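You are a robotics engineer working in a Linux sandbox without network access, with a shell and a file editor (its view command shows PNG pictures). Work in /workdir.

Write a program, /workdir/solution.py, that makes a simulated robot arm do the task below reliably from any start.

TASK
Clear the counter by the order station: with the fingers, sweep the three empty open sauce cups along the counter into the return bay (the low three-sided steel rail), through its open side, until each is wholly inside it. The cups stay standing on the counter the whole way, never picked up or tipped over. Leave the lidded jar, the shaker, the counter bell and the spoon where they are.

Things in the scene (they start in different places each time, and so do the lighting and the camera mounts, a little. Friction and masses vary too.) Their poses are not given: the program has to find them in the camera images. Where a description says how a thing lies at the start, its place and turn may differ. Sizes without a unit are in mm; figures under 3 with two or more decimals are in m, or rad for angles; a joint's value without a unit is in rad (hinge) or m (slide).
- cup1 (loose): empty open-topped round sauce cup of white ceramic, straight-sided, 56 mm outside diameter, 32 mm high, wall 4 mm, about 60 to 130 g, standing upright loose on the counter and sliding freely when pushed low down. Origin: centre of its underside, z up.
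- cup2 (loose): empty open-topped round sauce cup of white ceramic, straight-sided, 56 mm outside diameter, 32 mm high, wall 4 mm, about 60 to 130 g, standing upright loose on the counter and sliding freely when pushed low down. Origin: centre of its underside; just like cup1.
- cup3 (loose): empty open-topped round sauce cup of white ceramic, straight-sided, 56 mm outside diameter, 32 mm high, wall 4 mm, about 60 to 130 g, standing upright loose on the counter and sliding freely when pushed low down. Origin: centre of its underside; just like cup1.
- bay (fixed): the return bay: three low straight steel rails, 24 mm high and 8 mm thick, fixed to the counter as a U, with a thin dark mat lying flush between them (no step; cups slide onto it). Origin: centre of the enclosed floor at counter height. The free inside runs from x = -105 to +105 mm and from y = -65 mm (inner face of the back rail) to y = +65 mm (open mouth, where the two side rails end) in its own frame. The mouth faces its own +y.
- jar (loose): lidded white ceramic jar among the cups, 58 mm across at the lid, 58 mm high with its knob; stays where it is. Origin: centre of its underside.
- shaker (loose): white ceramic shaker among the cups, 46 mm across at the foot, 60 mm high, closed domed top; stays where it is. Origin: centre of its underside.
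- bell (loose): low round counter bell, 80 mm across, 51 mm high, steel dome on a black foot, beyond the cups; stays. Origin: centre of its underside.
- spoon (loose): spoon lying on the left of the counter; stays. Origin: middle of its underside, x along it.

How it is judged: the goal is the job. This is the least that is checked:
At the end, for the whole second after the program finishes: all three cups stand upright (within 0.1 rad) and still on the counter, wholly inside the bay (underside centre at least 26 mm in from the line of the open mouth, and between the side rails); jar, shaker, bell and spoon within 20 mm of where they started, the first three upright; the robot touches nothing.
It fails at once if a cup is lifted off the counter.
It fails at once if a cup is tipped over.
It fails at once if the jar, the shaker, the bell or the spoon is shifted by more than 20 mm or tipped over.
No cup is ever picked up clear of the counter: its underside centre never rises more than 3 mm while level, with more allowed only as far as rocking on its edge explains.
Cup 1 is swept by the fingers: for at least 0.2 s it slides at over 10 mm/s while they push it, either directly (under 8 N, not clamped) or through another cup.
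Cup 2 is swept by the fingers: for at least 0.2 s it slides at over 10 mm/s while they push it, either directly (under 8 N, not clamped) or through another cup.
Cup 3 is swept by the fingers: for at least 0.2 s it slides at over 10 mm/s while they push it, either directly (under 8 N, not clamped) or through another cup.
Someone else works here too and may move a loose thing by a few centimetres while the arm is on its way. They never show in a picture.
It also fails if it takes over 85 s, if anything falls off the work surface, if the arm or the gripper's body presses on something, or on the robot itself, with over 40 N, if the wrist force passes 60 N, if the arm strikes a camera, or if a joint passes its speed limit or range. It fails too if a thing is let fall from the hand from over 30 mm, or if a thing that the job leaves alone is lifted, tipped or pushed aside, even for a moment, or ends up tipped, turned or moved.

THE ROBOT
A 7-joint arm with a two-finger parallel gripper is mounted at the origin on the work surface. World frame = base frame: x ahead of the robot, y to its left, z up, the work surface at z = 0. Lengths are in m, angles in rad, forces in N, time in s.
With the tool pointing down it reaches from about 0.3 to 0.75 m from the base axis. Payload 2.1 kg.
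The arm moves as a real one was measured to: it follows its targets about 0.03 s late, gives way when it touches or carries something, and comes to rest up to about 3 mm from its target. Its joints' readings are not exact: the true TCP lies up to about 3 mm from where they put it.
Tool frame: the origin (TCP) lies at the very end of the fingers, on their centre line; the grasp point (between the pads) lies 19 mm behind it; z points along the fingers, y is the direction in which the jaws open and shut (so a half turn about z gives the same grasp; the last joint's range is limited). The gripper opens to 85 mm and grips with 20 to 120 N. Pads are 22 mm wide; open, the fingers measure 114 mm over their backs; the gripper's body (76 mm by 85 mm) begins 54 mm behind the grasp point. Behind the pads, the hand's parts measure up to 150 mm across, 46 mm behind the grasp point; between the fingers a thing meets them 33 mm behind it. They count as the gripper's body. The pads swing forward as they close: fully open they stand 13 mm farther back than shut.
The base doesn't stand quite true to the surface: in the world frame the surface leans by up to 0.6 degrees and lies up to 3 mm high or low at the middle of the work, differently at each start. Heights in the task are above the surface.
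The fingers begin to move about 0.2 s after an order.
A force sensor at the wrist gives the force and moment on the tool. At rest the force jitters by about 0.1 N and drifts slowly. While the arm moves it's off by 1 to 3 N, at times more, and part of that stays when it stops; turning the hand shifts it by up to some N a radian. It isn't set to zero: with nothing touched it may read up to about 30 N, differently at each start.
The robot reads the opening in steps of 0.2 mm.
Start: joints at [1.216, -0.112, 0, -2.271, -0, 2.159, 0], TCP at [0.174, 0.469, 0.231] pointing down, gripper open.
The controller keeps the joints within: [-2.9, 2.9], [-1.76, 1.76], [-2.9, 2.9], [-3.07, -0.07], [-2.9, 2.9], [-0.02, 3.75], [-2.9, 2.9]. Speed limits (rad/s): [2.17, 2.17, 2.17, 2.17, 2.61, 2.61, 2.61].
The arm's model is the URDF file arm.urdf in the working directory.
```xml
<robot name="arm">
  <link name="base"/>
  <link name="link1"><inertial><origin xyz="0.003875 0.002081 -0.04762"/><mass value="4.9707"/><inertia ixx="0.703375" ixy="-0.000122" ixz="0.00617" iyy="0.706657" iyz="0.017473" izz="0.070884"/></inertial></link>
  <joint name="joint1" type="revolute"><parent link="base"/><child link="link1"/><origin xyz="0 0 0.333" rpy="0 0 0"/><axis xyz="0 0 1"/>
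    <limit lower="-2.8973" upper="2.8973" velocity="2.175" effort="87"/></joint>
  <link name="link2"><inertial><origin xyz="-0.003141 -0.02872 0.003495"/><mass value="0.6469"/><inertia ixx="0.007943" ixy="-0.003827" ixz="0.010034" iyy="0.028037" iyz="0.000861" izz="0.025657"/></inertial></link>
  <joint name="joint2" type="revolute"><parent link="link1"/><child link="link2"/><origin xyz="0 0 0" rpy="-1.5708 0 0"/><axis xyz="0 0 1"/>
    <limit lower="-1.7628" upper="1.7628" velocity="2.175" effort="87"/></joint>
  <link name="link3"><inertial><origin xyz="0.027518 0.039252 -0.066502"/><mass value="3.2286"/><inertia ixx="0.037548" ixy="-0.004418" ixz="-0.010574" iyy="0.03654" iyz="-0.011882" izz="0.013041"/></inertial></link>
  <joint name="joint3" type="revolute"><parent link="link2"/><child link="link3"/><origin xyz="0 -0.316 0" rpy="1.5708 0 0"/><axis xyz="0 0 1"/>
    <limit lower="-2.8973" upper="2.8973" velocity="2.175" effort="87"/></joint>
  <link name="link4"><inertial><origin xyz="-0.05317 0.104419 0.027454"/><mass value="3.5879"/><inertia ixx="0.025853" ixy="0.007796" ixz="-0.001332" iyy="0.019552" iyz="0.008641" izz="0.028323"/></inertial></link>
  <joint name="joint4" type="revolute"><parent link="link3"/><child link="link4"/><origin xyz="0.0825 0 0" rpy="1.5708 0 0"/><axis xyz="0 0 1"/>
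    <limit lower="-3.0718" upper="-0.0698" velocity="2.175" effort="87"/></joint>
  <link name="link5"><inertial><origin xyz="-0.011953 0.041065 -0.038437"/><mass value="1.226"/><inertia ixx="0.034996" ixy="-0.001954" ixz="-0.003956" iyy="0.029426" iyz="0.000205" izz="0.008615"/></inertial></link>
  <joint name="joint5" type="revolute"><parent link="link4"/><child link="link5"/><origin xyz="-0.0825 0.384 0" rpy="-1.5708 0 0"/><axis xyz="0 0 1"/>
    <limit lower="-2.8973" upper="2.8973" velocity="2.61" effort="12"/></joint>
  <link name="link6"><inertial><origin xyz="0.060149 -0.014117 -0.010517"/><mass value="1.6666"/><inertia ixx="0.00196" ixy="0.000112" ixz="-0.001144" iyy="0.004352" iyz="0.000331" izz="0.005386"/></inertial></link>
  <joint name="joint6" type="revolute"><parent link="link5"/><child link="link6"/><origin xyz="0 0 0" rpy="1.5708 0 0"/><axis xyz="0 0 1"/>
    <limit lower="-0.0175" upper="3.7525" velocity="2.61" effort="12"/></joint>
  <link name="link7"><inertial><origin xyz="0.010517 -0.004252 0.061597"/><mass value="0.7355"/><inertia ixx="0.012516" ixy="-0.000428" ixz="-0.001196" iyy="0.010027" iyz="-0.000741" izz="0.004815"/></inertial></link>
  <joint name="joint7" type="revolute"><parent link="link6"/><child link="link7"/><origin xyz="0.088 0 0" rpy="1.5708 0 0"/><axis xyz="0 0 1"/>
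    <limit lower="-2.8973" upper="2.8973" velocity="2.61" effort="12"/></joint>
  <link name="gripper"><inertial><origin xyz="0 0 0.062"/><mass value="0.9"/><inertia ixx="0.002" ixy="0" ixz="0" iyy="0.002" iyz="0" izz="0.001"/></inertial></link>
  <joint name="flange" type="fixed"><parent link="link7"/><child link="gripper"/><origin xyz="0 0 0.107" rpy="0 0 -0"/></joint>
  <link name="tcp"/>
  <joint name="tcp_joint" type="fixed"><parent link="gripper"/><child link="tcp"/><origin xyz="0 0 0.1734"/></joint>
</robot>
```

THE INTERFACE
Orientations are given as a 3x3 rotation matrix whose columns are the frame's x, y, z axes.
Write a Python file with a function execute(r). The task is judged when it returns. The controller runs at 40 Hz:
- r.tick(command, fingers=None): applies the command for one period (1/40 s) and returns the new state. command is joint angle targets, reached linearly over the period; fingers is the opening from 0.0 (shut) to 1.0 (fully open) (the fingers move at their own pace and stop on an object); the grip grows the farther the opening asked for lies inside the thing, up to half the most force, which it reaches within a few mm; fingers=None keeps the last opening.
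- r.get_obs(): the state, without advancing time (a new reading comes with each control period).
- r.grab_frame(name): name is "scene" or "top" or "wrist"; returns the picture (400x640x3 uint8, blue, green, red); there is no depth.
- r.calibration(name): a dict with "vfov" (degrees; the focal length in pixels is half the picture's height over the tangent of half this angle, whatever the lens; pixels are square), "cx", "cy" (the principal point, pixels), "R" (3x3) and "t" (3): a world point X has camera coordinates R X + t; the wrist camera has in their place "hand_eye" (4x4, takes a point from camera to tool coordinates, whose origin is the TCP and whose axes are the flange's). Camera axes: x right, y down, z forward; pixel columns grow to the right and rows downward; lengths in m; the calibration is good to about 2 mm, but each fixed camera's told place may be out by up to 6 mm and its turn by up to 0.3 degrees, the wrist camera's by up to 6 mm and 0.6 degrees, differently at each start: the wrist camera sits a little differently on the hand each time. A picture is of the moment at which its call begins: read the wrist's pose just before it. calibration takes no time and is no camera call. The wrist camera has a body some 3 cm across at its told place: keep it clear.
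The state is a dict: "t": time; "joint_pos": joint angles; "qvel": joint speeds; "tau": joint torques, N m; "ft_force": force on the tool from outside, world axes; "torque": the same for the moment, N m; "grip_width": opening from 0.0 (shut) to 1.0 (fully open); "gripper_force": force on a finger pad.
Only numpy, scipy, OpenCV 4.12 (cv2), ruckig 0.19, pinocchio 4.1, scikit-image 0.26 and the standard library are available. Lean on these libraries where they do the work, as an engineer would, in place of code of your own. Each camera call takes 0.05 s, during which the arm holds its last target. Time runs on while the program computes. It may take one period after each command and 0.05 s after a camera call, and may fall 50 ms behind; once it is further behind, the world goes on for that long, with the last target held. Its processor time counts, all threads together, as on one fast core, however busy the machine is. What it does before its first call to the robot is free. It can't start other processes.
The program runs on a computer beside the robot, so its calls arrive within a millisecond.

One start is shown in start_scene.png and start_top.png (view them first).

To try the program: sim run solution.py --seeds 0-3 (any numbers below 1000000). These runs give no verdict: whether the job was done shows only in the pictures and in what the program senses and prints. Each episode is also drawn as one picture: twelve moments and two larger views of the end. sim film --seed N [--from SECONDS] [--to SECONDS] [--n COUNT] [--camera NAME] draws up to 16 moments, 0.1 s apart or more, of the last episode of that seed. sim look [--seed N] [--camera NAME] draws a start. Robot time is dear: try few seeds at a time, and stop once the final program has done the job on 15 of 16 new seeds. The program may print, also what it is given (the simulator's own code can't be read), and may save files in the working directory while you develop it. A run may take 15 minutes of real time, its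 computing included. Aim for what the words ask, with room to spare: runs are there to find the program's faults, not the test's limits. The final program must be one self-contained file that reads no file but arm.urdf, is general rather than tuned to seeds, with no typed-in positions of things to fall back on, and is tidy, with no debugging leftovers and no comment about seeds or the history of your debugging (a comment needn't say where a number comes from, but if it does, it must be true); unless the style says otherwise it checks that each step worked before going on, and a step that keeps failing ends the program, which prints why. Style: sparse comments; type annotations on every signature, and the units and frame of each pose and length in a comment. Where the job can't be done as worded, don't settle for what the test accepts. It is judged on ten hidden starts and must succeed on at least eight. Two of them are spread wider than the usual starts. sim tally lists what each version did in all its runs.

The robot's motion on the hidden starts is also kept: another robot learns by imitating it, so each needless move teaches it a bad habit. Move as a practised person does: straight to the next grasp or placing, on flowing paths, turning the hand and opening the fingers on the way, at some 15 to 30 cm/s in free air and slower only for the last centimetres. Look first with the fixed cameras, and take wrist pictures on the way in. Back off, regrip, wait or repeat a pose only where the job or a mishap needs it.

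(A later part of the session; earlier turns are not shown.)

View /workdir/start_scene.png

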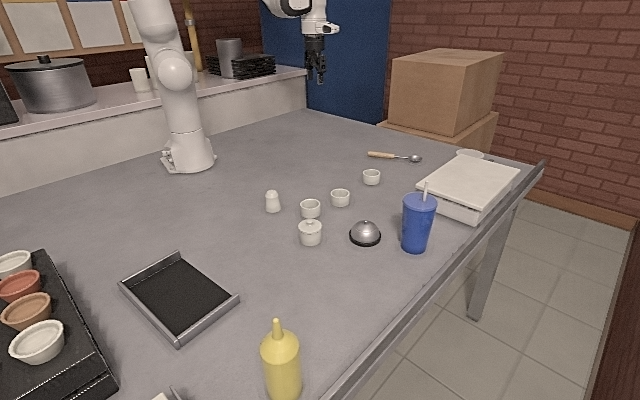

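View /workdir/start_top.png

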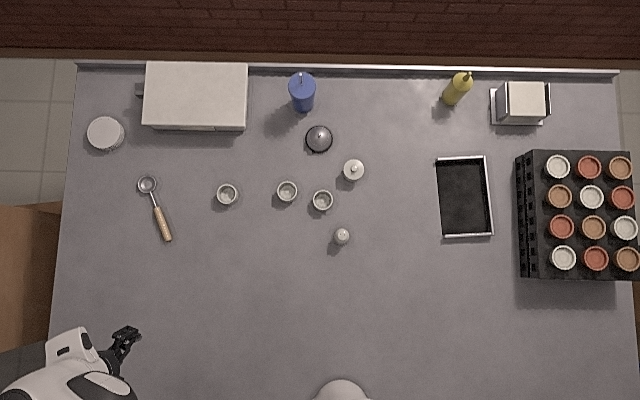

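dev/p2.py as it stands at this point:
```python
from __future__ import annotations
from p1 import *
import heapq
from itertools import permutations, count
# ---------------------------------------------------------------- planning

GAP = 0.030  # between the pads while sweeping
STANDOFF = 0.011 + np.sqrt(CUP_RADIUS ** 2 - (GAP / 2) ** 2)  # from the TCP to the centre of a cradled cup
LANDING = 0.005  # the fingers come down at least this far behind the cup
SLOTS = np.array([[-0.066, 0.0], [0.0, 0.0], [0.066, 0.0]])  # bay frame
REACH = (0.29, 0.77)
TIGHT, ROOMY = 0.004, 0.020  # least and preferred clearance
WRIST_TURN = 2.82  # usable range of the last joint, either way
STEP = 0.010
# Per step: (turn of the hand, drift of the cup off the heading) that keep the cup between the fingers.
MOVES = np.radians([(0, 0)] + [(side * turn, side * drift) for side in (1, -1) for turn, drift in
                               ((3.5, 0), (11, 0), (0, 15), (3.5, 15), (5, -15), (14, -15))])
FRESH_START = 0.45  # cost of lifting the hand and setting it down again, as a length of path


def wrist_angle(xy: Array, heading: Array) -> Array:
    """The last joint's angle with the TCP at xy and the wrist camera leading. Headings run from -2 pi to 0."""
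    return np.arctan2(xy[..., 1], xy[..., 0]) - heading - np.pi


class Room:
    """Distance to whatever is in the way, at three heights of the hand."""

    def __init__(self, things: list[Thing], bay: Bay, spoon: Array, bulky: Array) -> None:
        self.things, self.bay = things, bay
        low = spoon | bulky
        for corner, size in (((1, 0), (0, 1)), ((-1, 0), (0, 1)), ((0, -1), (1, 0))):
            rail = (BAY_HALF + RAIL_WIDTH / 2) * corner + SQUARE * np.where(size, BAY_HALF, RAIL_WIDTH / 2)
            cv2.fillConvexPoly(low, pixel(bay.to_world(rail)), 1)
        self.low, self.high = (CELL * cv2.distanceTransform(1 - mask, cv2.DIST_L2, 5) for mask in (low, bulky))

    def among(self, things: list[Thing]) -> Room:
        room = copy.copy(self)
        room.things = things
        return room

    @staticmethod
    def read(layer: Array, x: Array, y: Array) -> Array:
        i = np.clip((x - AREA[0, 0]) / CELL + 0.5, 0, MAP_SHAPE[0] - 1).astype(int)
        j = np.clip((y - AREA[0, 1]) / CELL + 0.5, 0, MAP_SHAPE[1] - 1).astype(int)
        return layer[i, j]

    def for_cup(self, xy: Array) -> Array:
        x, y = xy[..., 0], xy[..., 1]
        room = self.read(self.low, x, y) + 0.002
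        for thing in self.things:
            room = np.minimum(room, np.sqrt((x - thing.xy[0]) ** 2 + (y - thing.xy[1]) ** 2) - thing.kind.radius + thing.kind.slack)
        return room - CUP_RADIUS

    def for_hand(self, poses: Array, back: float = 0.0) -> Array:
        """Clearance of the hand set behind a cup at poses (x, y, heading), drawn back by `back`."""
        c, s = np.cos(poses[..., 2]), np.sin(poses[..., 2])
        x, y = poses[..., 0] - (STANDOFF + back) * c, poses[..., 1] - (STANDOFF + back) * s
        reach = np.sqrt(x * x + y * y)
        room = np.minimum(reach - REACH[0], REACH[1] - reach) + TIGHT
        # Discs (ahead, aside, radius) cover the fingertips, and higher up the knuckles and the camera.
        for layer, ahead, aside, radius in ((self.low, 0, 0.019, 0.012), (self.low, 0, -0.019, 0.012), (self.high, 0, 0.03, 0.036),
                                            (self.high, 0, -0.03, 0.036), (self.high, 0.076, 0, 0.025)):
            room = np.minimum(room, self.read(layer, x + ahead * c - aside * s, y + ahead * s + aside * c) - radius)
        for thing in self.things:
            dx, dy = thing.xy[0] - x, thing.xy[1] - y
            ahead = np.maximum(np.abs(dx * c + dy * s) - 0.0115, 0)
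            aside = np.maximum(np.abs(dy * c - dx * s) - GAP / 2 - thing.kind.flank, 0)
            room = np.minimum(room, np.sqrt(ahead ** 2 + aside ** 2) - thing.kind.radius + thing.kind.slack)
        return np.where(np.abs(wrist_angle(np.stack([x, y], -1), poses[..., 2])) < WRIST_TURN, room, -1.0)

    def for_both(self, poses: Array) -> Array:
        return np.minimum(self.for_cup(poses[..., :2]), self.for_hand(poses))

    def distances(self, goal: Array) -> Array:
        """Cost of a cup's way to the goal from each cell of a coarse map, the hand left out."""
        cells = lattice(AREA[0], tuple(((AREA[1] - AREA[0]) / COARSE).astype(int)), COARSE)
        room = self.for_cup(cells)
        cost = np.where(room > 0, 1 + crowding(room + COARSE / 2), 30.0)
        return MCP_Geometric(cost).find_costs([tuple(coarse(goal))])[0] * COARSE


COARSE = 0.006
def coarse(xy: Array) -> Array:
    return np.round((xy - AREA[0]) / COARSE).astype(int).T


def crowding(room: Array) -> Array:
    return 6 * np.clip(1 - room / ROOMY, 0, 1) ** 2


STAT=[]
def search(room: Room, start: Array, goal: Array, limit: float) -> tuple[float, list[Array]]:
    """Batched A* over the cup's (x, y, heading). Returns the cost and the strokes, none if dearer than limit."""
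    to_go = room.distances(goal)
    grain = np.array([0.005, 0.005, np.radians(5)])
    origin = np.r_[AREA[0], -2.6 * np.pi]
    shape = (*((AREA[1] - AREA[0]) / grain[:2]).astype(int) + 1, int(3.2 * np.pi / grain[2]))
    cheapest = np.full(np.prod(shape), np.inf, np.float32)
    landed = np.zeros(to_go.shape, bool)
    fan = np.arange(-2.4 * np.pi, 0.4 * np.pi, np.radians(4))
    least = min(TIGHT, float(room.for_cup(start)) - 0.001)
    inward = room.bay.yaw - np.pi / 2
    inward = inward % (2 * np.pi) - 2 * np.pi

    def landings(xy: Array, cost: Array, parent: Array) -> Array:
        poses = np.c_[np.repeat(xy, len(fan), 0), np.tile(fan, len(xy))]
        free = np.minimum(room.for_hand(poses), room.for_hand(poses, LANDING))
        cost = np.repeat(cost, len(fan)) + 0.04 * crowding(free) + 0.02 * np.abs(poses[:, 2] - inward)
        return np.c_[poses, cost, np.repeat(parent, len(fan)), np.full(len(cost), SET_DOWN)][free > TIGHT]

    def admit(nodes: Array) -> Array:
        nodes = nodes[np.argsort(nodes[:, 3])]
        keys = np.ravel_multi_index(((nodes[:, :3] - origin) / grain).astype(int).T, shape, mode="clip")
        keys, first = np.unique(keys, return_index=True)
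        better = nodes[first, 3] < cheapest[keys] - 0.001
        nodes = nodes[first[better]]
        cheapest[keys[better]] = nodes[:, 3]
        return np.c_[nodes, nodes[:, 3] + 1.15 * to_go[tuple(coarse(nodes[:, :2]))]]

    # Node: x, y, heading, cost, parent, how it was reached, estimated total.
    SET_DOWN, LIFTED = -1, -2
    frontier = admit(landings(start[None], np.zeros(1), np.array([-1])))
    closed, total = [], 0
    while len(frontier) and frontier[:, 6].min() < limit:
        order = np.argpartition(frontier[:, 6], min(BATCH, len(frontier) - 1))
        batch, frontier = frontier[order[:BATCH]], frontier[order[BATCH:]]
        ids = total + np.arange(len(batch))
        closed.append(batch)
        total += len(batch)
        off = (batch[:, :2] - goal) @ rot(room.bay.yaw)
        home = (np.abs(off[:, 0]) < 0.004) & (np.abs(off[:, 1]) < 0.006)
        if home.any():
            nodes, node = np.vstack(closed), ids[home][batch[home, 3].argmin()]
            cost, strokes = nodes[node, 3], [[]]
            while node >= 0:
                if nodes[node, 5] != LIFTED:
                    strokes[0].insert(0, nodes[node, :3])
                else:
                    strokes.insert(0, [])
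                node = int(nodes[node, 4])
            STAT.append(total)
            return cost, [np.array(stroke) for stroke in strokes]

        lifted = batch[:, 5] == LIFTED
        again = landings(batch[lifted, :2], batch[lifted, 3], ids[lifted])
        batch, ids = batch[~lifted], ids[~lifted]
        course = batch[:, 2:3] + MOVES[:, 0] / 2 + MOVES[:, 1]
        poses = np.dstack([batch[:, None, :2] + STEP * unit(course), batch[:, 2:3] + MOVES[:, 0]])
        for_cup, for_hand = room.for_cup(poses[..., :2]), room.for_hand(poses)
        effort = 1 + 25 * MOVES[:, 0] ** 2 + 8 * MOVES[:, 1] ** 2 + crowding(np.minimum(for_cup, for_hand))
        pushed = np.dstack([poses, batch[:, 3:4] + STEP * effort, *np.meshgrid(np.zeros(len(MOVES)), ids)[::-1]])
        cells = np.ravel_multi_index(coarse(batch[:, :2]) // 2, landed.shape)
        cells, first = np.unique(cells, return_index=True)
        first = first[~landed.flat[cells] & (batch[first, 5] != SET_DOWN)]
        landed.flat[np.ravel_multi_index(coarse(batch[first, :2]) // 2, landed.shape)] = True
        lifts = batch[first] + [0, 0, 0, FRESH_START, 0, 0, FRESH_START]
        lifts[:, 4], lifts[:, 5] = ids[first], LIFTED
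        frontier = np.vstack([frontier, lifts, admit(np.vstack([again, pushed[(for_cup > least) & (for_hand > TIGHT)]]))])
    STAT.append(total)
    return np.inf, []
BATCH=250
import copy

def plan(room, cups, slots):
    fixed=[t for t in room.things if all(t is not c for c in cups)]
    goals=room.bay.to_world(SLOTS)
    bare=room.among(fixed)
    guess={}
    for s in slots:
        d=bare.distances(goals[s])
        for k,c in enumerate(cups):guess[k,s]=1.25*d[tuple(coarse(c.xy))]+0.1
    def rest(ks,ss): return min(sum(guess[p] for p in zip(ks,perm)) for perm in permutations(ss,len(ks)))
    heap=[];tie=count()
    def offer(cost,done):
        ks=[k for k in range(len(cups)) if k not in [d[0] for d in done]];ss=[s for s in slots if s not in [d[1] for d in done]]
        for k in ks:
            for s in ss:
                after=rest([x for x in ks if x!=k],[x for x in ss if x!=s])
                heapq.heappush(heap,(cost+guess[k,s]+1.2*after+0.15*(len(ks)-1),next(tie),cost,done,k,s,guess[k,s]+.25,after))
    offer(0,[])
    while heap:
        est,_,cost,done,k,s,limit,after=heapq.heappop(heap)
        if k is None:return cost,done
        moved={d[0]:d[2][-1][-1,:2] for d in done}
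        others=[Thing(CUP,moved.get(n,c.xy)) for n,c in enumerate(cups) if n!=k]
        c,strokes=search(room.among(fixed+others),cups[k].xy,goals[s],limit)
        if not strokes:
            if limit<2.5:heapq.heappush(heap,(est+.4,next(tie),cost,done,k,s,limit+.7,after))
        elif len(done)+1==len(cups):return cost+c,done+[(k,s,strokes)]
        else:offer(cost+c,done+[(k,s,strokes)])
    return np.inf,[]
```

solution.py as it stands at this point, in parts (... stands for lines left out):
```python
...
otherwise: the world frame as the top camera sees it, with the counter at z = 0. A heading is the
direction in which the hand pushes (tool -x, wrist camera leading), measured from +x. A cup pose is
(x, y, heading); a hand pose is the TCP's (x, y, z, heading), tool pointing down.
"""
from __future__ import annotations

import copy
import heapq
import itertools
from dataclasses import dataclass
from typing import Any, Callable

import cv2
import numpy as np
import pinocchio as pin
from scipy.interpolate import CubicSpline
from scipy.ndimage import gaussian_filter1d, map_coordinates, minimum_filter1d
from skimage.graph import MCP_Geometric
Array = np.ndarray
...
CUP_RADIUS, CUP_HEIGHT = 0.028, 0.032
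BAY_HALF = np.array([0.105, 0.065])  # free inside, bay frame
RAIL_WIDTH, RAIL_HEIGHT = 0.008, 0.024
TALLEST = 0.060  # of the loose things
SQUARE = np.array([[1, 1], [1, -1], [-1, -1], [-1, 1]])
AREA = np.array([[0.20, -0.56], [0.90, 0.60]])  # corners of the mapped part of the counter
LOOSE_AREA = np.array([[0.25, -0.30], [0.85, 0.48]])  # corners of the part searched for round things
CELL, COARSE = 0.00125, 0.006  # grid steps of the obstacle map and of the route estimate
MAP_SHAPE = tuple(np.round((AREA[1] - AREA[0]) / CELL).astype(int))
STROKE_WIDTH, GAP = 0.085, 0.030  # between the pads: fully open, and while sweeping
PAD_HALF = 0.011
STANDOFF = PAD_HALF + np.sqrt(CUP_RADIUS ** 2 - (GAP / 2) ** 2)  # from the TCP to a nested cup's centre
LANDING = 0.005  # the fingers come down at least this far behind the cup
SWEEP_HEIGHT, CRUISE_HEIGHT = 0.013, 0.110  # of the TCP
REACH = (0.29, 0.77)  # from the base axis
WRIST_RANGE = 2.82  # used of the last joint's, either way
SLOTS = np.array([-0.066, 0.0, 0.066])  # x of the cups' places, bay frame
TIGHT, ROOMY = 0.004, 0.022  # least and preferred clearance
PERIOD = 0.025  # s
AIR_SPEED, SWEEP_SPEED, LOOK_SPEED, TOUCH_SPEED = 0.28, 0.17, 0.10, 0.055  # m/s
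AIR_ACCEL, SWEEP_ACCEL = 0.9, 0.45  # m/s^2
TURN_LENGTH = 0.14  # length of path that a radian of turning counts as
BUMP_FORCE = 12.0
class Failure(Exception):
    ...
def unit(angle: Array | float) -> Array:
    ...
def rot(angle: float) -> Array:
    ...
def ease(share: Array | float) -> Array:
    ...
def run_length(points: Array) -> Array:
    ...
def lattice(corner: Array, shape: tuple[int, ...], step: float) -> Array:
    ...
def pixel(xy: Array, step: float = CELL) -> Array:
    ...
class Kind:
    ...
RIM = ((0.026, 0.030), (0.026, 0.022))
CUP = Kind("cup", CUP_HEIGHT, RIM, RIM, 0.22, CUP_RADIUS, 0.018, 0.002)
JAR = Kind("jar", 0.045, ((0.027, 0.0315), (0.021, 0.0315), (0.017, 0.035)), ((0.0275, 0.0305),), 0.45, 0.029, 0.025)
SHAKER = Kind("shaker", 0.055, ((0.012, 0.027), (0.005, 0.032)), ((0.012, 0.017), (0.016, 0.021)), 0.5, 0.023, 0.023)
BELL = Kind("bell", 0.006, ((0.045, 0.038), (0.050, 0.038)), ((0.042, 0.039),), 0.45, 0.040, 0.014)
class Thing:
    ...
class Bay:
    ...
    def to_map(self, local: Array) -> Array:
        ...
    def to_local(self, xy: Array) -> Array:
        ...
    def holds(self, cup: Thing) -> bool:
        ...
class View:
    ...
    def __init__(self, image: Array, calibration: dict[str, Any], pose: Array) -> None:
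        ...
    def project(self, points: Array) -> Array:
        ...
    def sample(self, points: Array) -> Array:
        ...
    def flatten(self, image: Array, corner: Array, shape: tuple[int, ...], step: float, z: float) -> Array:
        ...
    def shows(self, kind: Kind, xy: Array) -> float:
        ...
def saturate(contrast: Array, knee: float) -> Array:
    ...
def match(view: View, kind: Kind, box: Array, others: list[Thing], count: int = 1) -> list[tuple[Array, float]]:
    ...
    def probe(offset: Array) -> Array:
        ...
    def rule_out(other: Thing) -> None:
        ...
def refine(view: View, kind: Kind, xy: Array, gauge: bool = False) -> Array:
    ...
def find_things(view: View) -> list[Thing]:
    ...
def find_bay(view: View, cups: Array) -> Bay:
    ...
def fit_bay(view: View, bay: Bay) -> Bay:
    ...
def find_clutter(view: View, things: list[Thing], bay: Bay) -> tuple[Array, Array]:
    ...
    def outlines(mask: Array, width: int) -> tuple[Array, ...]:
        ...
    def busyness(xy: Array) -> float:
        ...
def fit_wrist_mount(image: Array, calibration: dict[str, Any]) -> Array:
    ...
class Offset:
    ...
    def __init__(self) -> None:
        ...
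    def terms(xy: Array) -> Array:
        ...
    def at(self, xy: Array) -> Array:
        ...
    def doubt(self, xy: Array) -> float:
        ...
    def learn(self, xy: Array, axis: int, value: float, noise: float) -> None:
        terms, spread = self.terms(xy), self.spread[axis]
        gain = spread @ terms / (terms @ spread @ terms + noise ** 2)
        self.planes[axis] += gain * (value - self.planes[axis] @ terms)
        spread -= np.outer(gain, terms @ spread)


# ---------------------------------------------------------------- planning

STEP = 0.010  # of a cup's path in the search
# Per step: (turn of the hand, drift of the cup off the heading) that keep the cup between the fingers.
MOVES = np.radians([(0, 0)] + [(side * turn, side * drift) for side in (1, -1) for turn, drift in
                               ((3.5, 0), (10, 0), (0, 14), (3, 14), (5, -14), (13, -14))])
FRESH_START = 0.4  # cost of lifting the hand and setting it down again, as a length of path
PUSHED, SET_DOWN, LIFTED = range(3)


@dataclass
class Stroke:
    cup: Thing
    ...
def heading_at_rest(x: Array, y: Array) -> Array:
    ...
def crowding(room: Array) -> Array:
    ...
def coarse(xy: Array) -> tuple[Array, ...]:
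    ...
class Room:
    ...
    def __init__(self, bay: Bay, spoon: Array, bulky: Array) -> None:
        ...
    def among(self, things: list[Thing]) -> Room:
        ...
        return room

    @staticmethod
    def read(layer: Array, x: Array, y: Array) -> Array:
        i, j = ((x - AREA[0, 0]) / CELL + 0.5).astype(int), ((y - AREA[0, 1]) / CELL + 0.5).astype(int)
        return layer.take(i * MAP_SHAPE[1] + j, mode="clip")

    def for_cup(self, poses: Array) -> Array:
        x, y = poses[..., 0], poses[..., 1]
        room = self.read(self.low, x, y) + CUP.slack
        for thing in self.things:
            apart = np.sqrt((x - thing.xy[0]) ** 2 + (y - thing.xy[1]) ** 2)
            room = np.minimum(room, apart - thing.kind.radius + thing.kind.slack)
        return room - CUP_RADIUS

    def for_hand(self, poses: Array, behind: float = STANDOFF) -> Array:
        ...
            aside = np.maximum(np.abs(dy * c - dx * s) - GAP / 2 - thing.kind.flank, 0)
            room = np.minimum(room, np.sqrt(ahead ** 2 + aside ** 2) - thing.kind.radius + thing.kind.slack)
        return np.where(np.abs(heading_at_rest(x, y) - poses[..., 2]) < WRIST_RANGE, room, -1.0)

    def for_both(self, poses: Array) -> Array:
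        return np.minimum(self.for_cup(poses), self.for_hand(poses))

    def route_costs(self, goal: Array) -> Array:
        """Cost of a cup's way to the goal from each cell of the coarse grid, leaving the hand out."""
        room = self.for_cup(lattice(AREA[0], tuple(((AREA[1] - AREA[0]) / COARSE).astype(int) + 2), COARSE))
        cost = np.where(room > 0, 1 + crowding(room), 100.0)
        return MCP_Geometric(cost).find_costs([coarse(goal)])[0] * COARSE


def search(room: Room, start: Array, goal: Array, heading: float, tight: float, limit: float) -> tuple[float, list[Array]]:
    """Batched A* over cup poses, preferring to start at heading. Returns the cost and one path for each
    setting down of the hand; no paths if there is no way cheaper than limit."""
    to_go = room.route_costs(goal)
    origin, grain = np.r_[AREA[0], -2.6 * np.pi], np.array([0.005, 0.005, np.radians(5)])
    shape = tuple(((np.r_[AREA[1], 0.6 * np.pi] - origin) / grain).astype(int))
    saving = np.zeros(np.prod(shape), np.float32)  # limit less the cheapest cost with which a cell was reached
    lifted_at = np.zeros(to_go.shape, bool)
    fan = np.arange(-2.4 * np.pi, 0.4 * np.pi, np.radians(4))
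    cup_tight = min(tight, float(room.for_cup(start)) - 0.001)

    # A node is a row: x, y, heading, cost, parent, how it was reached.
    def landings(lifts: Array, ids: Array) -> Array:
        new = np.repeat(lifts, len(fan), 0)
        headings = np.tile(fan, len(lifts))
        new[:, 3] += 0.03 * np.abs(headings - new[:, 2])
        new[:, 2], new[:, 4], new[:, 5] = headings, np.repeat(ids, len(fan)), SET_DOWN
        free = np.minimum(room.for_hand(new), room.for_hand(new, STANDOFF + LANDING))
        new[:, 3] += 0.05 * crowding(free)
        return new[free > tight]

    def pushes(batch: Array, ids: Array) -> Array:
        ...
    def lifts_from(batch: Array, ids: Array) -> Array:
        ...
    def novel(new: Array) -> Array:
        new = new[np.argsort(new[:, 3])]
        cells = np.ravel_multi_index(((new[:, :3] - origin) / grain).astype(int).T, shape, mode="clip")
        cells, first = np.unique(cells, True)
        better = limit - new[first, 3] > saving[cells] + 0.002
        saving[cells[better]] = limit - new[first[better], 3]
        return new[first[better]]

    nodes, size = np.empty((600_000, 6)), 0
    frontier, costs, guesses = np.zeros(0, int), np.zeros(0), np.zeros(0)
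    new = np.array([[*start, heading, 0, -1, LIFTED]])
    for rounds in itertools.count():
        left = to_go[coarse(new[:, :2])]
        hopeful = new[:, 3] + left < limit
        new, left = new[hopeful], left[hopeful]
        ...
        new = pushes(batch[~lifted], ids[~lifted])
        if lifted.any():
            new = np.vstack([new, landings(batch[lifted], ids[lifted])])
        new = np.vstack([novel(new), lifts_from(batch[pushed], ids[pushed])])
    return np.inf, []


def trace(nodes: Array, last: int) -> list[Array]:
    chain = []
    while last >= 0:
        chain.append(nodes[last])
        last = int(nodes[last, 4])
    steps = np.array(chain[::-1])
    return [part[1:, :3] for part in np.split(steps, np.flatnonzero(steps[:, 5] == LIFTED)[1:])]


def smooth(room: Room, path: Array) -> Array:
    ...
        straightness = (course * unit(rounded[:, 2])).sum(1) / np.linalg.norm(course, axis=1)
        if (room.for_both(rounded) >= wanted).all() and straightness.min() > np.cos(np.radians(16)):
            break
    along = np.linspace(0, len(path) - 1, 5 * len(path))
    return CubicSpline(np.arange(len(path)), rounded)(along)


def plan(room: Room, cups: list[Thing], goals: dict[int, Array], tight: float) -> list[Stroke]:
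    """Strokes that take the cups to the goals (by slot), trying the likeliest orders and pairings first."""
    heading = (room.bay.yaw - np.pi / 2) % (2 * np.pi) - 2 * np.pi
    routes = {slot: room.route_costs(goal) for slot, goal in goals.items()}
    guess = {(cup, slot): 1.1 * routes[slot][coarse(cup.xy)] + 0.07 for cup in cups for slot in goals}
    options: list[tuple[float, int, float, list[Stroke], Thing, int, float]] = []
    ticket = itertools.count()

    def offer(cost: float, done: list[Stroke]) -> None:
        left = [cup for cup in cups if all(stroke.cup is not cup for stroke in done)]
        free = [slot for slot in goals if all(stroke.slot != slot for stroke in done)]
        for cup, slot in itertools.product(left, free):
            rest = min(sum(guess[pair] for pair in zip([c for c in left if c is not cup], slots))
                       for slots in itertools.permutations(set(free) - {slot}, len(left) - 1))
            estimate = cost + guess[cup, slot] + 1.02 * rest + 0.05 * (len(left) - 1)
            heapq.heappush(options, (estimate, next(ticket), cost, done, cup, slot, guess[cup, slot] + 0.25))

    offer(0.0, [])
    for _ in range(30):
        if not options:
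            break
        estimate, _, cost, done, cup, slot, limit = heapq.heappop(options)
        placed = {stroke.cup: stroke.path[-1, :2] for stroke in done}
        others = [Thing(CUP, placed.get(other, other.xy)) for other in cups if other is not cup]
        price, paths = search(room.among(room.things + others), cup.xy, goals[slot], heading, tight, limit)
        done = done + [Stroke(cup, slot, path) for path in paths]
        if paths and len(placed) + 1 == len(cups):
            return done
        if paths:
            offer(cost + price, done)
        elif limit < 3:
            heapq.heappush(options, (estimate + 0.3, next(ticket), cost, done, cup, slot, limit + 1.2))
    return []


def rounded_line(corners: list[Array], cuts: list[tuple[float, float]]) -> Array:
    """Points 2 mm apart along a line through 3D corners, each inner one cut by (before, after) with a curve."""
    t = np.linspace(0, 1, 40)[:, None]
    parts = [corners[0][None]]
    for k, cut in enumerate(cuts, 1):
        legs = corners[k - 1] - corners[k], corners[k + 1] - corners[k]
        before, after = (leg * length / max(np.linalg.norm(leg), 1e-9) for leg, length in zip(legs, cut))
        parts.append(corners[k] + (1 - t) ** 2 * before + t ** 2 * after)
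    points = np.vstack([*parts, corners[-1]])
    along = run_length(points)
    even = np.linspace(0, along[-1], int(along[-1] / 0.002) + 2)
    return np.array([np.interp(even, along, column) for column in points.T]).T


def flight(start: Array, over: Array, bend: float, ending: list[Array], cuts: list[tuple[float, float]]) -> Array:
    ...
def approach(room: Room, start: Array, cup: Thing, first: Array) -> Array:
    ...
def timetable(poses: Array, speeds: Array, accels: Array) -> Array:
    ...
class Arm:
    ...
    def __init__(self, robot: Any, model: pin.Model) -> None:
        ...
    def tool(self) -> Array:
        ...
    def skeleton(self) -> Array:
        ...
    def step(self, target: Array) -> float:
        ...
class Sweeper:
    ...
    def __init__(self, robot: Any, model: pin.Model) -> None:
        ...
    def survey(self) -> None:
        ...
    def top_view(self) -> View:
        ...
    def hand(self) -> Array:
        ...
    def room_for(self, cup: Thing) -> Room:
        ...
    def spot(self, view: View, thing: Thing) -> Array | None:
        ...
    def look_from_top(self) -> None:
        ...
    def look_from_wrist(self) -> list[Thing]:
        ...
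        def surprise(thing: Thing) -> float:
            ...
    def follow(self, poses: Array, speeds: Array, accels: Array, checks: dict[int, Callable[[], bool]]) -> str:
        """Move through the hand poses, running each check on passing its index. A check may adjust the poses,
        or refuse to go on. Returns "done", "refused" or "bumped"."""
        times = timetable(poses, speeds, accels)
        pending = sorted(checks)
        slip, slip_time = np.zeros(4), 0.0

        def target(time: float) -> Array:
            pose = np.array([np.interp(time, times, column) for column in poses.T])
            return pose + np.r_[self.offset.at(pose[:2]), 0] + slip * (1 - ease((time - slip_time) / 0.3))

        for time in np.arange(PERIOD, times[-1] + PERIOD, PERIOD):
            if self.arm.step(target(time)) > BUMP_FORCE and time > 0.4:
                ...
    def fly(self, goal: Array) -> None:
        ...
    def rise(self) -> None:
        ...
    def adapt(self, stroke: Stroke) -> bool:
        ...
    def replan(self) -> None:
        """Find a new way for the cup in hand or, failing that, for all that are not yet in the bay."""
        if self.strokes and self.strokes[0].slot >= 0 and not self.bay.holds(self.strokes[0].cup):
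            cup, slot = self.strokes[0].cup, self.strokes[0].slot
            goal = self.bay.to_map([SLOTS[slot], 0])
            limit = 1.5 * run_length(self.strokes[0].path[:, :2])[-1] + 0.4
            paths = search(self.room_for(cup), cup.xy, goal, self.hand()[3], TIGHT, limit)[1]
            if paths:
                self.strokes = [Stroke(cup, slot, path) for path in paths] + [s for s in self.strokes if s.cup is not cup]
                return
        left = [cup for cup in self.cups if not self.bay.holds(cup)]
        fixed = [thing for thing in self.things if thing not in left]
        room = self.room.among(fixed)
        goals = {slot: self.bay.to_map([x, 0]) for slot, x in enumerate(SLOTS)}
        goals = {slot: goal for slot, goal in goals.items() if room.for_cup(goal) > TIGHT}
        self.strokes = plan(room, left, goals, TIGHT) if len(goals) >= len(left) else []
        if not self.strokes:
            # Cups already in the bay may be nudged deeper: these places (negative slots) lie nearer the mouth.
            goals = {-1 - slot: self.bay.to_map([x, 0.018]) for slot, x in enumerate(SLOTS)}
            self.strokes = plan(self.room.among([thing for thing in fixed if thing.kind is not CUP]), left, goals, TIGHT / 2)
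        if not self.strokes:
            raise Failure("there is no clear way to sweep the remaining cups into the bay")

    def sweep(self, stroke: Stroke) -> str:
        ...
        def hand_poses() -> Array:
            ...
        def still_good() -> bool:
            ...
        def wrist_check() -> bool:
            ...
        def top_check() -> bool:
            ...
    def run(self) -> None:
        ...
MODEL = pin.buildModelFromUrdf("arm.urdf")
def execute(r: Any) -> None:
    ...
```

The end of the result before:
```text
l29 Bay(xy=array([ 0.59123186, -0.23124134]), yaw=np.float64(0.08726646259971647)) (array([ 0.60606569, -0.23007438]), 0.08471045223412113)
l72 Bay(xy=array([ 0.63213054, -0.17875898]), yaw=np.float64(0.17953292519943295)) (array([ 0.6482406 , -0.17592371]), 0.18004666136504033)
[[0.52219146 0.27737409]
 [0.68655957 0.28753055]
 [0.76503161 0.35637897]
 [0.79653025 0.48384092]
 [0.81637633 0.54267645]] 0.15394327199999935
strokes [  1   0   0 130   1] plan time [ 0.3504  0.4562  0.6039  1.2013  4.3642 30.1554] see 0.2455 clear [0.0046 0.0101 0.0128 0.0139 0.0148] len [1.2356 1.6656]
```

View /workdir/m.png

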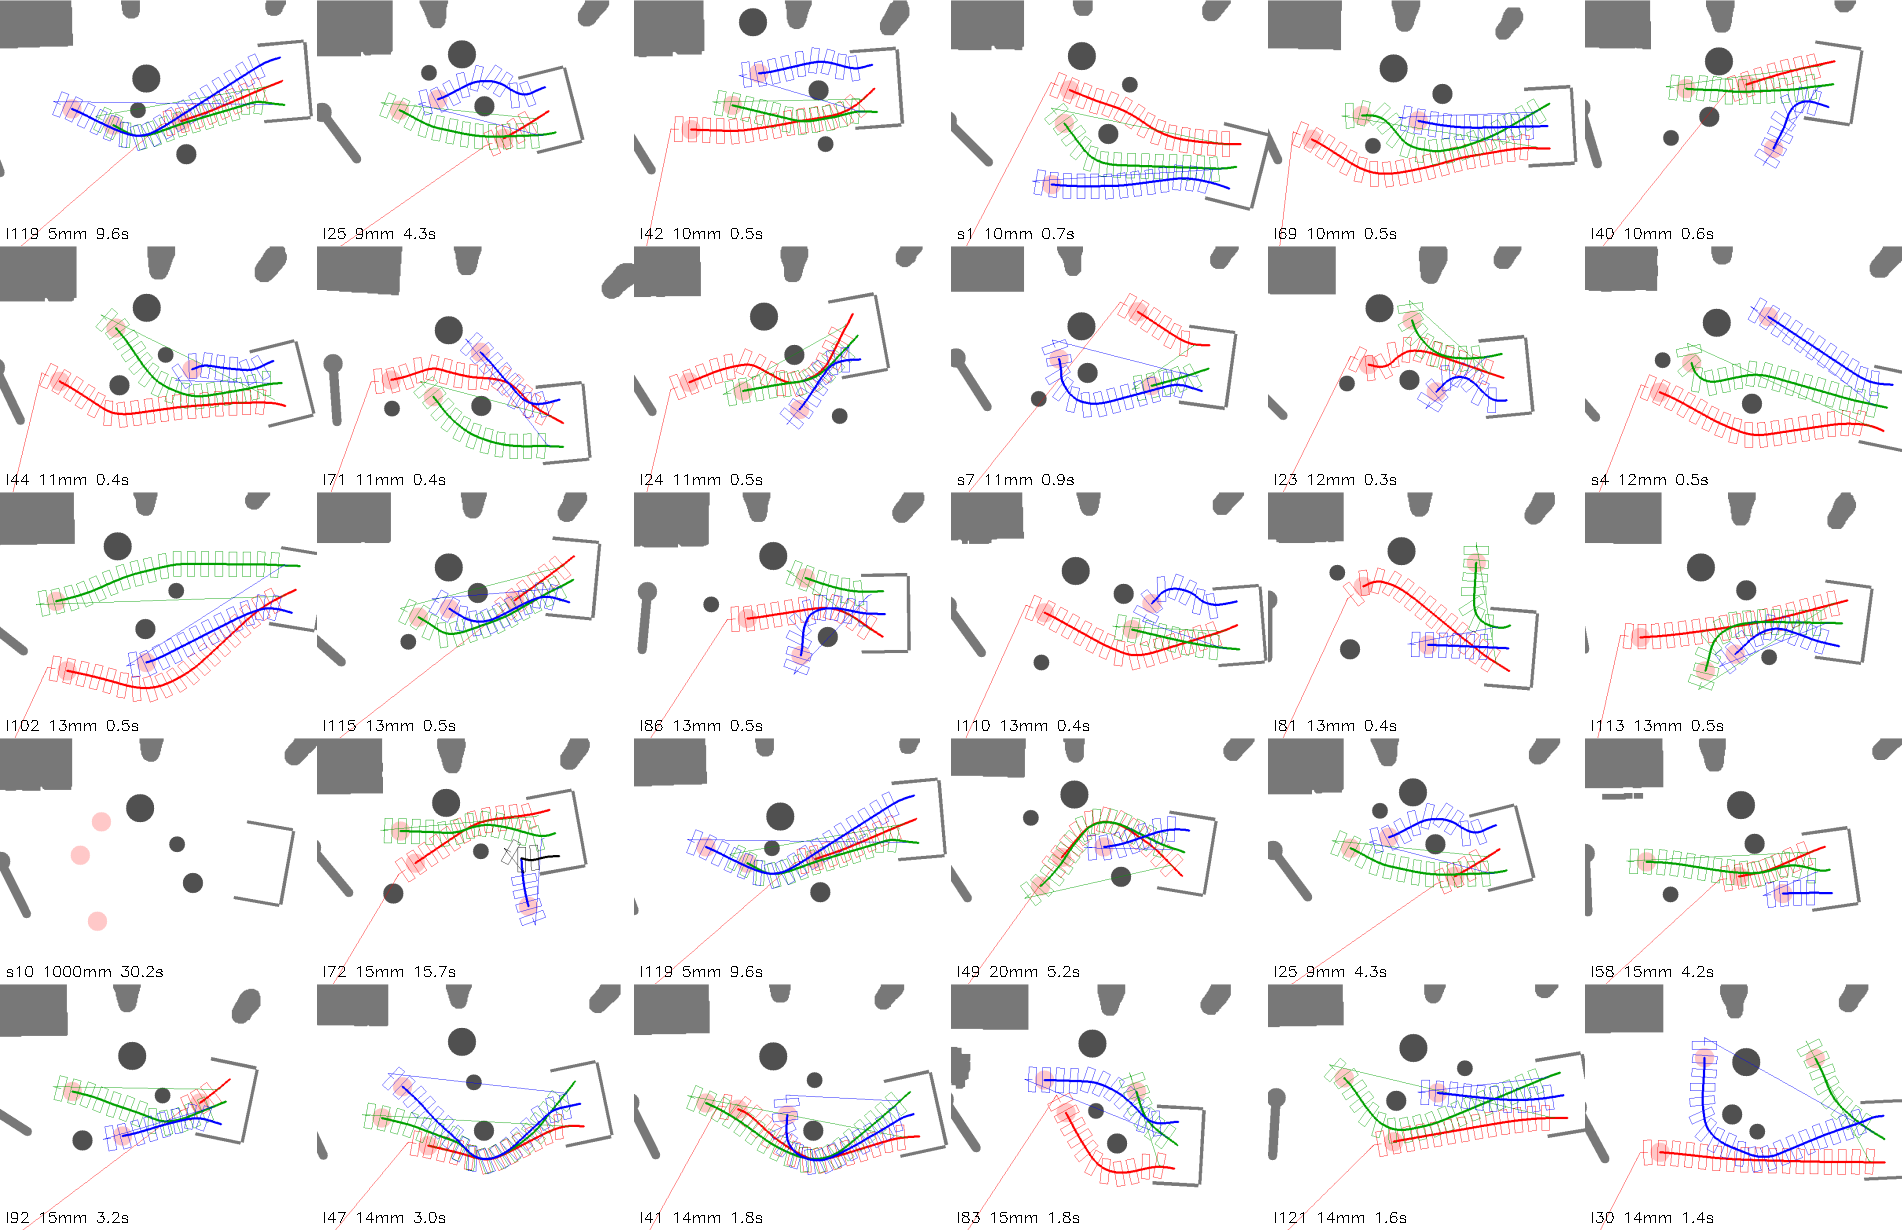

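```bash
cd /workdir; python3 - <<'E'
s=open('solution.py').read()
a=s.index("    def route_costs");b=s.index("def search(")
s=s[:a]+'''    def route_costs(self, goal: Array) -> Array:
        """Rough cost of the way to the goal from each cell of the coarse grid, taking cup and hand as one disc."""
        cells = lattice(AREA[0], tuple(((AREA[1] - AREA[0]) / COARSE).astype(int) + 2), COARSE).astype(np.float32)
        room = self.for_cup(cells, 0.75)
        return MCP_Geometric(1 + crowding(np.maximum(room, -0.004))).find_costs([coarse(goal)])[0] * COARSE

    def landing_costs(self, poses: Array, tight: float) -> Array:
        free = np.minimum(self.for_hand(poses), self.for_hand(poses, STANDOFF + LANDING))
        return np.where(free > tight, 0.03 * crowding(free), np.inf)


'''+s[b:]
s=s.replace('''    def for_cup(self, poses: Array) -> Array:
''','''    def for_cup(self, poses: Array, widen: float = 0.0) -> Array:
        """Clearance of a cup at the poses, widened by this share of what the hand has over it."""
''').replace('''            room = np.minimum(room, apart - thing.kind.radius + thing.kind.slack)
        return room - CUP_RADIUS''','''            excess = GAP / 2 + thing.kind.flank - CUP_RADIUS
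            room = np.minimum(room, apart - thing.kind.radius + thing.kind.slack - widen * excess)
        return room - CUP_RADIUS''')
a=s.index("def search(");b=s.index("    origin, grain")
s=s[:a]+'''def search(room: Room, start: Array, goal: Array, to_go: Array, tight: float, rounds: int) -> list[Array]:
    """Batched A* from a cup's place and the hand's present heading (start) to the goal, guided by the route
    costs to_go. Returns a path of cup poses for each setting down of the hand; none if the rounds run out."""
'''+s[b:]
s=s.replace('''    saving = np.zeros(np.prod(shape), np.float32)  # limit less the cheapest cost with which a cell was reached
''','''    cheapest = np.full(np.prod(shape), np.inf, np.float32)
''').replace('''    fan = np.arange(-2.4 * np.pi, 0.4 * np.pi, np.radians(4))
''','').replace("len(fan)","len(HEADINGS)").replace("np.tile(fan,","np.tile(HEADINGS,")
s=s.replace("FRESH_START = 0.4","HEADINGS = np.arange(-2.4 * np.pi, 0.4 * np.pi, np.radians(4))\nFRESH_START = 0.4")
s=s.replace('''        free = np.minimum(room.for_hand(new), room.for_hand(new, STANDOFF + LANDING))
        new[:, 3] += 0.05 * crowding(free)
        return new[free > tight]''','''        new[:, 3] += room.landing_costs(new, tight)
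        return new[np.isfinite(new[:, 3])]''')
s=s.replace('''        better = limit - new[first, 3] > saving[cells] + 0.002
        saving[cells[better]] = limit - new[first[better], 3]''','''        better = new[first, 3] < cheapest[cells] - 0.002
        cheapest[cells[better]] = new[first[better], 3]''')
a=s.index("    nodes, size = np.empty");b=s.index("def trace(")
s=s[:a]+'''    nodes, size = np.empty((rounds * 1500, 6)), 0
    frontier, costs, guesses = np.zeros(0, int), np.zeros(0), np.zeros(0)
    new = np.array([[*start, 0, -1, LIFTED]])
    for turn in range(rounds):
        if size + len(new) > len(nodes) or len(frontier) + len(new) == 0:
            break
        nodes[size:size + len(new)] = new
        frontier, costs = np.r_[frontier, size:size + len(new)], np.r_[costs, new[:, 3]]
        guesses = np.r_[guesses, to_go[coarse(new[:, :2])]]
        size += len(new)
        greed = 1.2 + max(turn - 60, 0) / 100
        chosen = np.argpartition(costs + greed * guesses, min(160, len(frontier) - 1))[:160]
        ids = frontier[chosen]
        frontier, costs, guesses = (np.delete(column, chosen) for column in (frontier, costs, guesses))
        batch = nodes[ids]
        pushed, lifted = batch[:, 5] == PUSHED, batch[:, 5] == LIFTED
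        home = pushed & (np.abs((batch[:, :2] - goal) @ rot(room.bay.yaw)) < (0.003, 0.006)).all(1)
        if home.any():
            return [smooth(room, path) for path in trace(nodes, ids[home][batch[home, 3].argmin()])]
        new = pushes(batch[~lifted], ids[~lifted])
        if lifted.any():
            new = np.vstack([new, landings(batch[lifted], ids[lifted])])
        new = np.vstack([novel(new), lifts_from(batch[pushed], ids[pushed])])
    return []


'''+s[b:]
a=s.index("def plan(");b=s.index("def rounded_line")
s=s[:a]+'''def plan(room: Room, cups: list[Thing], goals: dict[int, Array], tight: float) -> list[Stroke]:
    """Strokes that take the cups to the goals (by slot), or none. A cup that blocks another goes first."""
    heading = (room.bay.yaw - np.pi / 2) % (2 * np.pi) - 2 * np.pi
    deadline = time.process_time() + 10

    def price(among: Room, to_go: Array, cup: Thing) -> float:
        poses = np.c_[np.tile(cup.xy, (len(HEADINGS), 1)), HEADINGS]
        onward = to_go[coarse(cup.xy + 0.03 * unit(HEADINGS))] + 0.03 * crowding(among.for_cup(cup.xy + 0.03 * unit(HEADINGS)))
        return min(float((among.landing_costs(poses, tight) + onward + 0.03 * np.abs(HEADINGS - heading)).min()), 9.0)

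    routes = {slot: room.route_costs(goal) for slot, goal in goals.items()}
    alone = {(cup, slot): price(room, routes[slot], cup) for cup in cups for slot in goals}

    def complete(left: list[Thing], free: list[int], placed: list[Thing]) -> list[Stroke]:
        options = []
        for cup, slot in itertools.product(left, free):
            others, spare = [c for c in left if c is not cup], [s for s in free if s != slot]
            among = room.among(room.things + placed + others)
            to_go = among.route_costs(goals[slot])
            rest = min(sum(alone[pair] for pair in zip(others, slots)) for slots in itertools.permutations(spare, len(others)))
            options.append((price(among, to_go, cup) + 1.03 * rest, cup, slot, others, spare, among, to_go))
        options.sort(key=lambda option: option[0])
        untried = options.copy()
        for rounds, count in ((260, 3), (700, len(options))):
            for option in untried[:count]:
                _, cup, slot, others, spare, among, to_go = option
                if time.process_time() > deadline:
                    return []
                paths = search(among, np.r_[cup.xy, heading], goals[slot], to_go, tight, rounds)
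                if paths:
                    untried = [each for each in untried if each is not option]
                    later = complete(others, spare, placed + [Thing(CUP, paths[-1][-1, :2])]) if others else []
                    if later or not others:
                        return [Stroke(cup, slot, path) for path in paths] + later
        return []

    return complete(cups, list(goals), [])


'''+s[b:]
s=s.replace("import heapq\nimport itertools\n","import itertools\nimport time\n")
s=s.replace('''            limit = 1.5 * run_length(self.strokes[0].path[:, :2])[-1] + 0.4
            paths = search(self.room_for(cup), cup.xy, goal, self.hand()[3], TIGHT, limit)[1]
''','''            room = self.room_for(cup)
            paths = search(room, np.r_[cup.xy, self.hand()[3]], goal, room.route_costs(goal), TIGHT, 160)
''')
a=s.index("        def target(time");b=s.index("    def fly(")
s=s[:a]+s[a:b].replace("slip_time","SLIPT").replace("times","TIMES").replace("time","now").replace("TIMES","times").replace("SLIPT","slip_time")+s[b:]
open('solution.py','w').write(s)
E
export OMP_NUM_THREADS=1 OPENBLAS_NUM_THREADS=1; python3 dev/t4.py
```

View /workdir/m.png

```text
strokes [  0   0   0 131   1] plan time [0.5203 0.6096 0.67   0.7253 0.7788 2.7352] see 0.2679 clear [0.0061 0.0103 0.013  0.0139 0.0149] len [1.2222 1.6669]
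```

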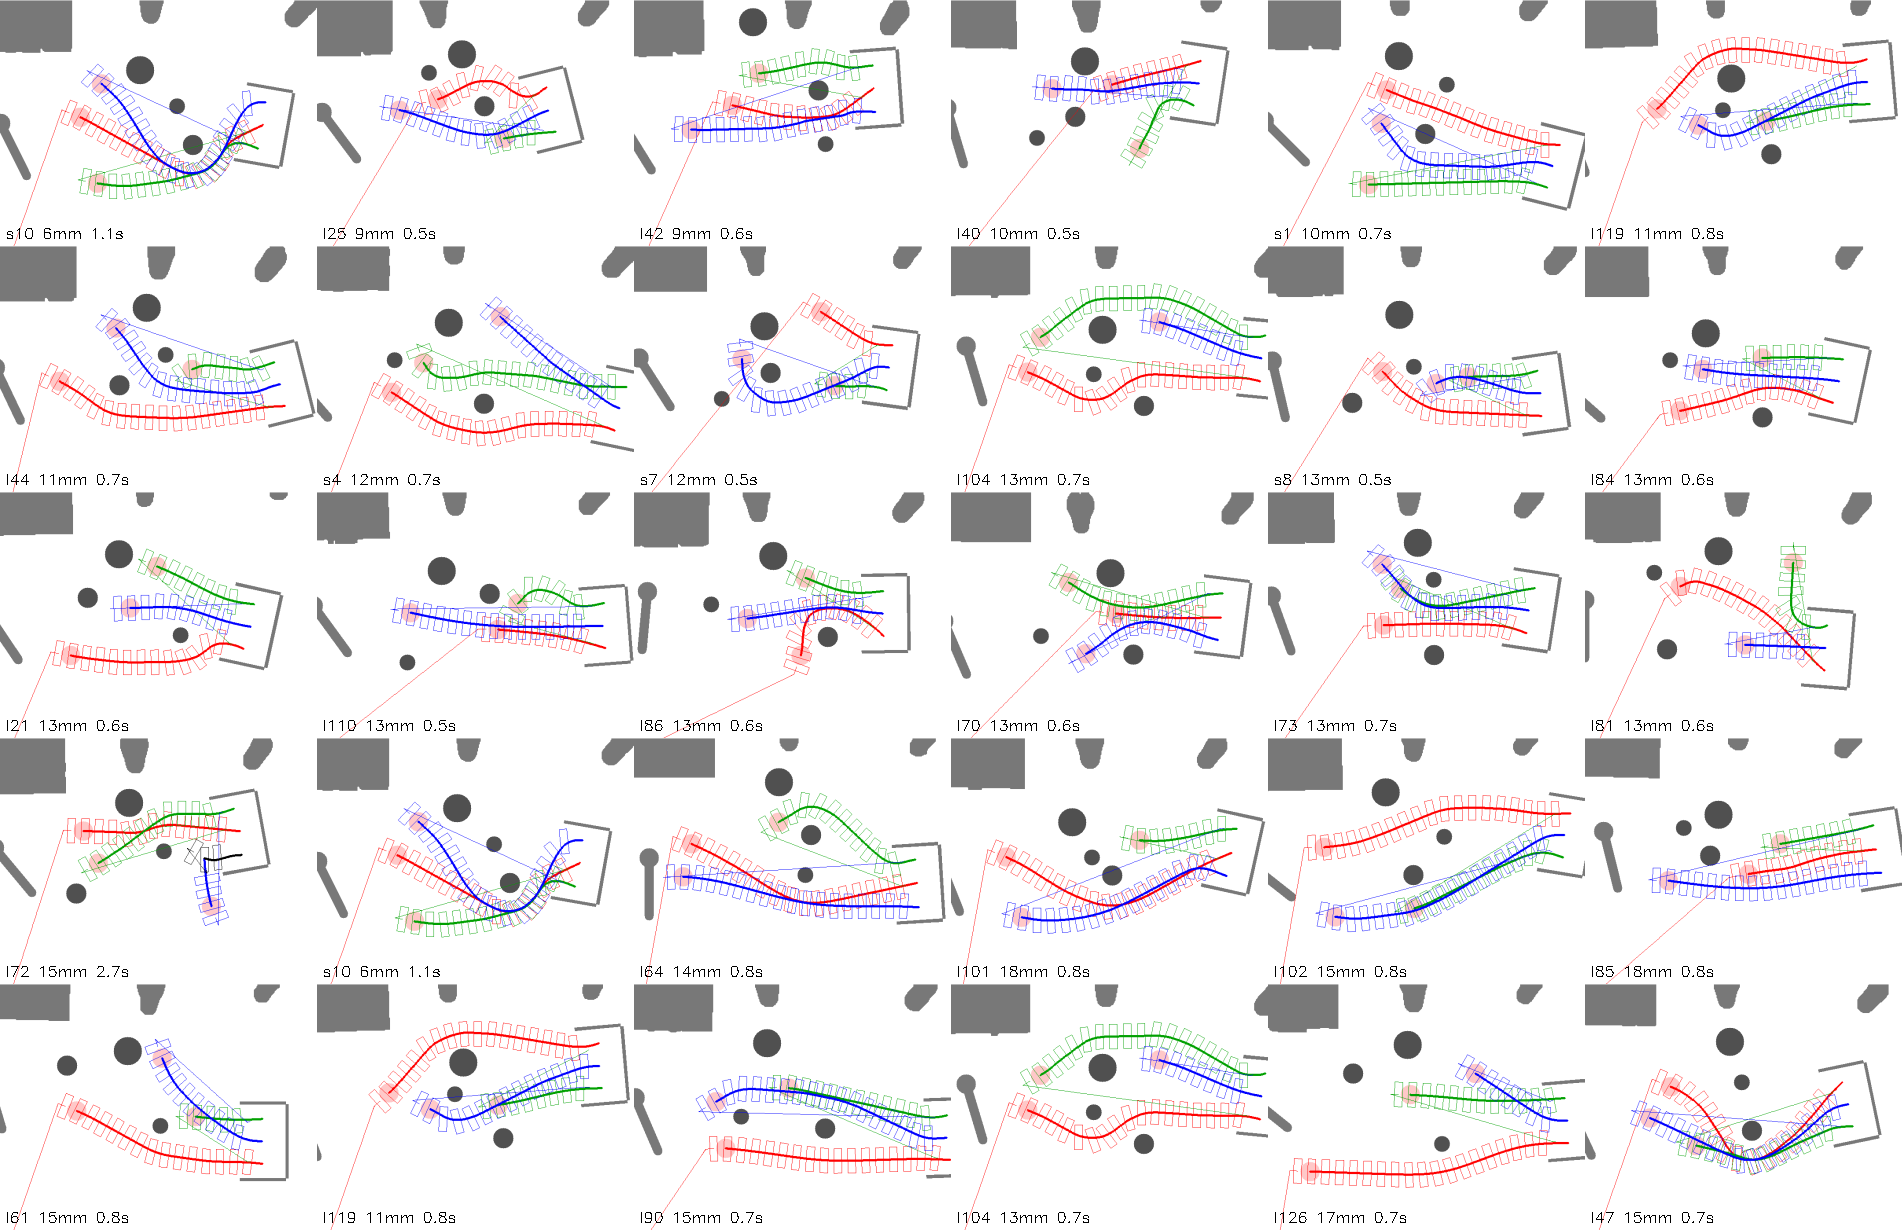

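```bash
cd /workdir; cat > dev/hook.py <<'E'

import pickle, os
np.set_printoptions(precision=1,suppress=True,linewidth=200)
LOG=dict(ticks=[],shots=[],looks=[])
class Rec:
    def __init__(s,r):s.r=r
    def __getattr__(s,k):return getattr(s.r,k)
    def grab_frame(s,n):
        o=s.r.get_obs();im=s.r.grab_frame(n);LOG['shots'].append((n,o['t'],im,o['joint_pos']));return im
_step=Arm.step
def step(self,target):
    f=_step(self,target);LOG['ticks'].append(np.r_[self.state['t'],target,self.tool()[:3,3],f,self.state['ft_force']]);return f
Arm.step=step
_lw=Sweeper.look_from_wrist
def lw(self):
    before={t:t.xy+self.offset.at(t.xy)[:2] for t in self.things};T=self.arm.tool();t0=self.robot.get_obs()['t'];c0=time.process_time()
    seen=_lw(self);c0=time.process_time()-c0
    msg=' '.join(f"{t.kind.name}{self.things.index(t)}{(t.xy+self.offset.at(t.xy)[:2]-before[t])*1000}" for t in seen)
    print(f"{t0:.2f} W z={T[2,3]*1000:.0f} {c0*1000:.0f}ms off{self.offset.at(T[:2,3])*1000} {msg}")
    V=View(LOG['shots'][-1][2],self.robot.calibration('wrist'),T@self.mount)
    LOG['looks'].append((len(LOG['shots'])-1,[(t in seen,V.project(np.c_[t.xy+t.kind.radius*unit(np.arange(24)*np.pi/12),np.full(24,t.kind.height)]+self.offset.at(t.xy))) for t in self.things]))
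    return seen
Sweeper.look_from_wrist=lw
_lt=Sweeper.look_from_top
def lt(self):
    before={t:t.xy.copy() for t in self.things};t0=self.robot.get_obs()['t'];c0=time.process_time();_lt(self);c0=time.process_time()-c0
    m=[f"{t.kind.name}{self.things.index(t)}{(t.xy-before[t])*1000}" for t in self.things if (t.xy!=before[t]).any()]
    if m or c0>.06:print(f"{t0:.2f} T {c0*1000:.0f}ms moved",m)
Sweeper.look_from_top=lt
_rp=Sweeper.replan
def rp(self):
    c0=time.process_time();_rp(self);print(f"{self.robot.get_obs()['t']:.2f} plan {time.process_time()-c0:.2f}s",[(self.things.index(s.cup),s.slot,round(float(self.room.among([t for t in self.things if t.kind is not CUP]).for_both(s.path).min())*1000)) for s in self.strokes])
Sweeper.replan=rp
def execute(r):
    s=None
    try:
        s=Sweeper(Rec(r),MODEL);first={t:t.xy.copy() for t in s.things};s.run()
    except Failure as why:print('Stopped',why)
    print('bay-frame cups',[s.bay.to_local(c.xy)*1000 for c in s.cups],'t',r.get_obs()['t'])
    LOG['end']=r.grab_frame('scene');LOG['endtop']=r.grab_frame('top')
    name=f"data/log_{int(abs(r.calibration('top')['t'][0])*1e6)}.pkl";print(name)
    pickle.dump(LOG,open(name,'wb'))
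E
cat > dev/show.py <<'E'
import sys,pickle,cv2,numpy as np
L=pickle.load(open(sys.argv[1],'rb'));ims=[]
for k,rings in L['looks']:
    im=L['shots'][k][2].copy()
    for ok,R in rings:
        for p in R:
            if np.abs(p).max()<2000:cv2.circle(im,np.round(p).astype(int),2,(0,255,0) if ok else (0,0,255),-1)
    cv2.putText(im,f"{L['shots'][k][1]:.2f}",(5,20),0,.7,(0,255,255),2);ims.append(im)
ims+=[L['end'],L['endtop']]
while len(ims)%3:ims.append(ims[0]*0)
A=np.vstack([np.hstack(ims[i:i+3]) for i in range(0,len(ims),3)])
T=np.array(L['ticks']);P=np.full((400,1920,3),255,np.uint8);t=T[:,0];x=t/t[-1]*1910
v=np.r_[0,np.linalg.norm(np.diff(T[:,5:8],axis=0),axis=1)/np.diff(t)]
for y,c in((v*1000,(255,0,0)),(T[:,7]*1500,(0,160,0)),(T[:,8]*30,(0,0,255)),(-T[:,4]*80,(150,150,150))):cv2.polylines(P,[np.c_[x,395-y].astype(np.int32)],False,c,1)
cv2.imwrite('m.png',np.vstack([A,P]))
E
cat solution.py dev/hook.py > dev/dbg.py; sim run dev/dbg.py --seeds 0
```

```text
seed 0: ran (23.8 s, 0.42 s of it while the program computed)
  peaks (forces smoothed over 0.04 s; joint_speed as a share of its limit): {'wrist_N': 3.8, 'joint_speed': 0.41}
  printed:
    0.53 plan 0.71s [(1, 2, 10), (2, 0, 13), (3, 1, 16)]
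    2.73 W z=86 27ms off[-0.  -0.9 -0.5] cup1[-0.6 -0.9] cup3[ 0.6 -0.8]
    3.05 W z=50 23ms off[-0.  -0.9 -1.2] cup1[-0.6  0.6] cup3[-1.7  1.2]
    7.08 W z=12 17ms off[ 0.  -0.7 -0.9] cup1[-1.6  0.8]
    9.70 W z=89 17ms off[-0.  -0.2 -0.9] cup2[-0.4  1.1]
    10.05 W z=50 29ms off[-0.  -0.2 -0.6] cup2[-0.  -0.9]
    14.00 W z=12 32ms off[-0.  -0.3 -3.6] cup2[-0.8  0.1]
    16.45 W z=86 17ms off[-0.1 -0.6 -1.1] cup3[ 0.6 -1.4]
    16.77 W z=54 31ms off[-0.1 -0.6 -1. ] cup3[0.4 0.3]
    21.48 W z=9 47ms off[-0.  -0.4 -1.7] cup1[-0.7 -0. ] cup2[0.4 2.7] cup3[-0.8 -0.8]
    22.35 W z=108 60ms off[-0.  -0.4 -3.7] cup1[2.2 1.3] cup2[ 1.5 -0.2] cup3[1.5 1.7]
    All three cups are in the bay.
    bay-frame cups [array([63.1,  0.5]), array([-62.7,   6.4]), array([0.8, 5.7])] t 22.4
    data/log_78026.pkl
seed 0 drawn, picture: /workdir/pics/film_14_0.png
1 run
```

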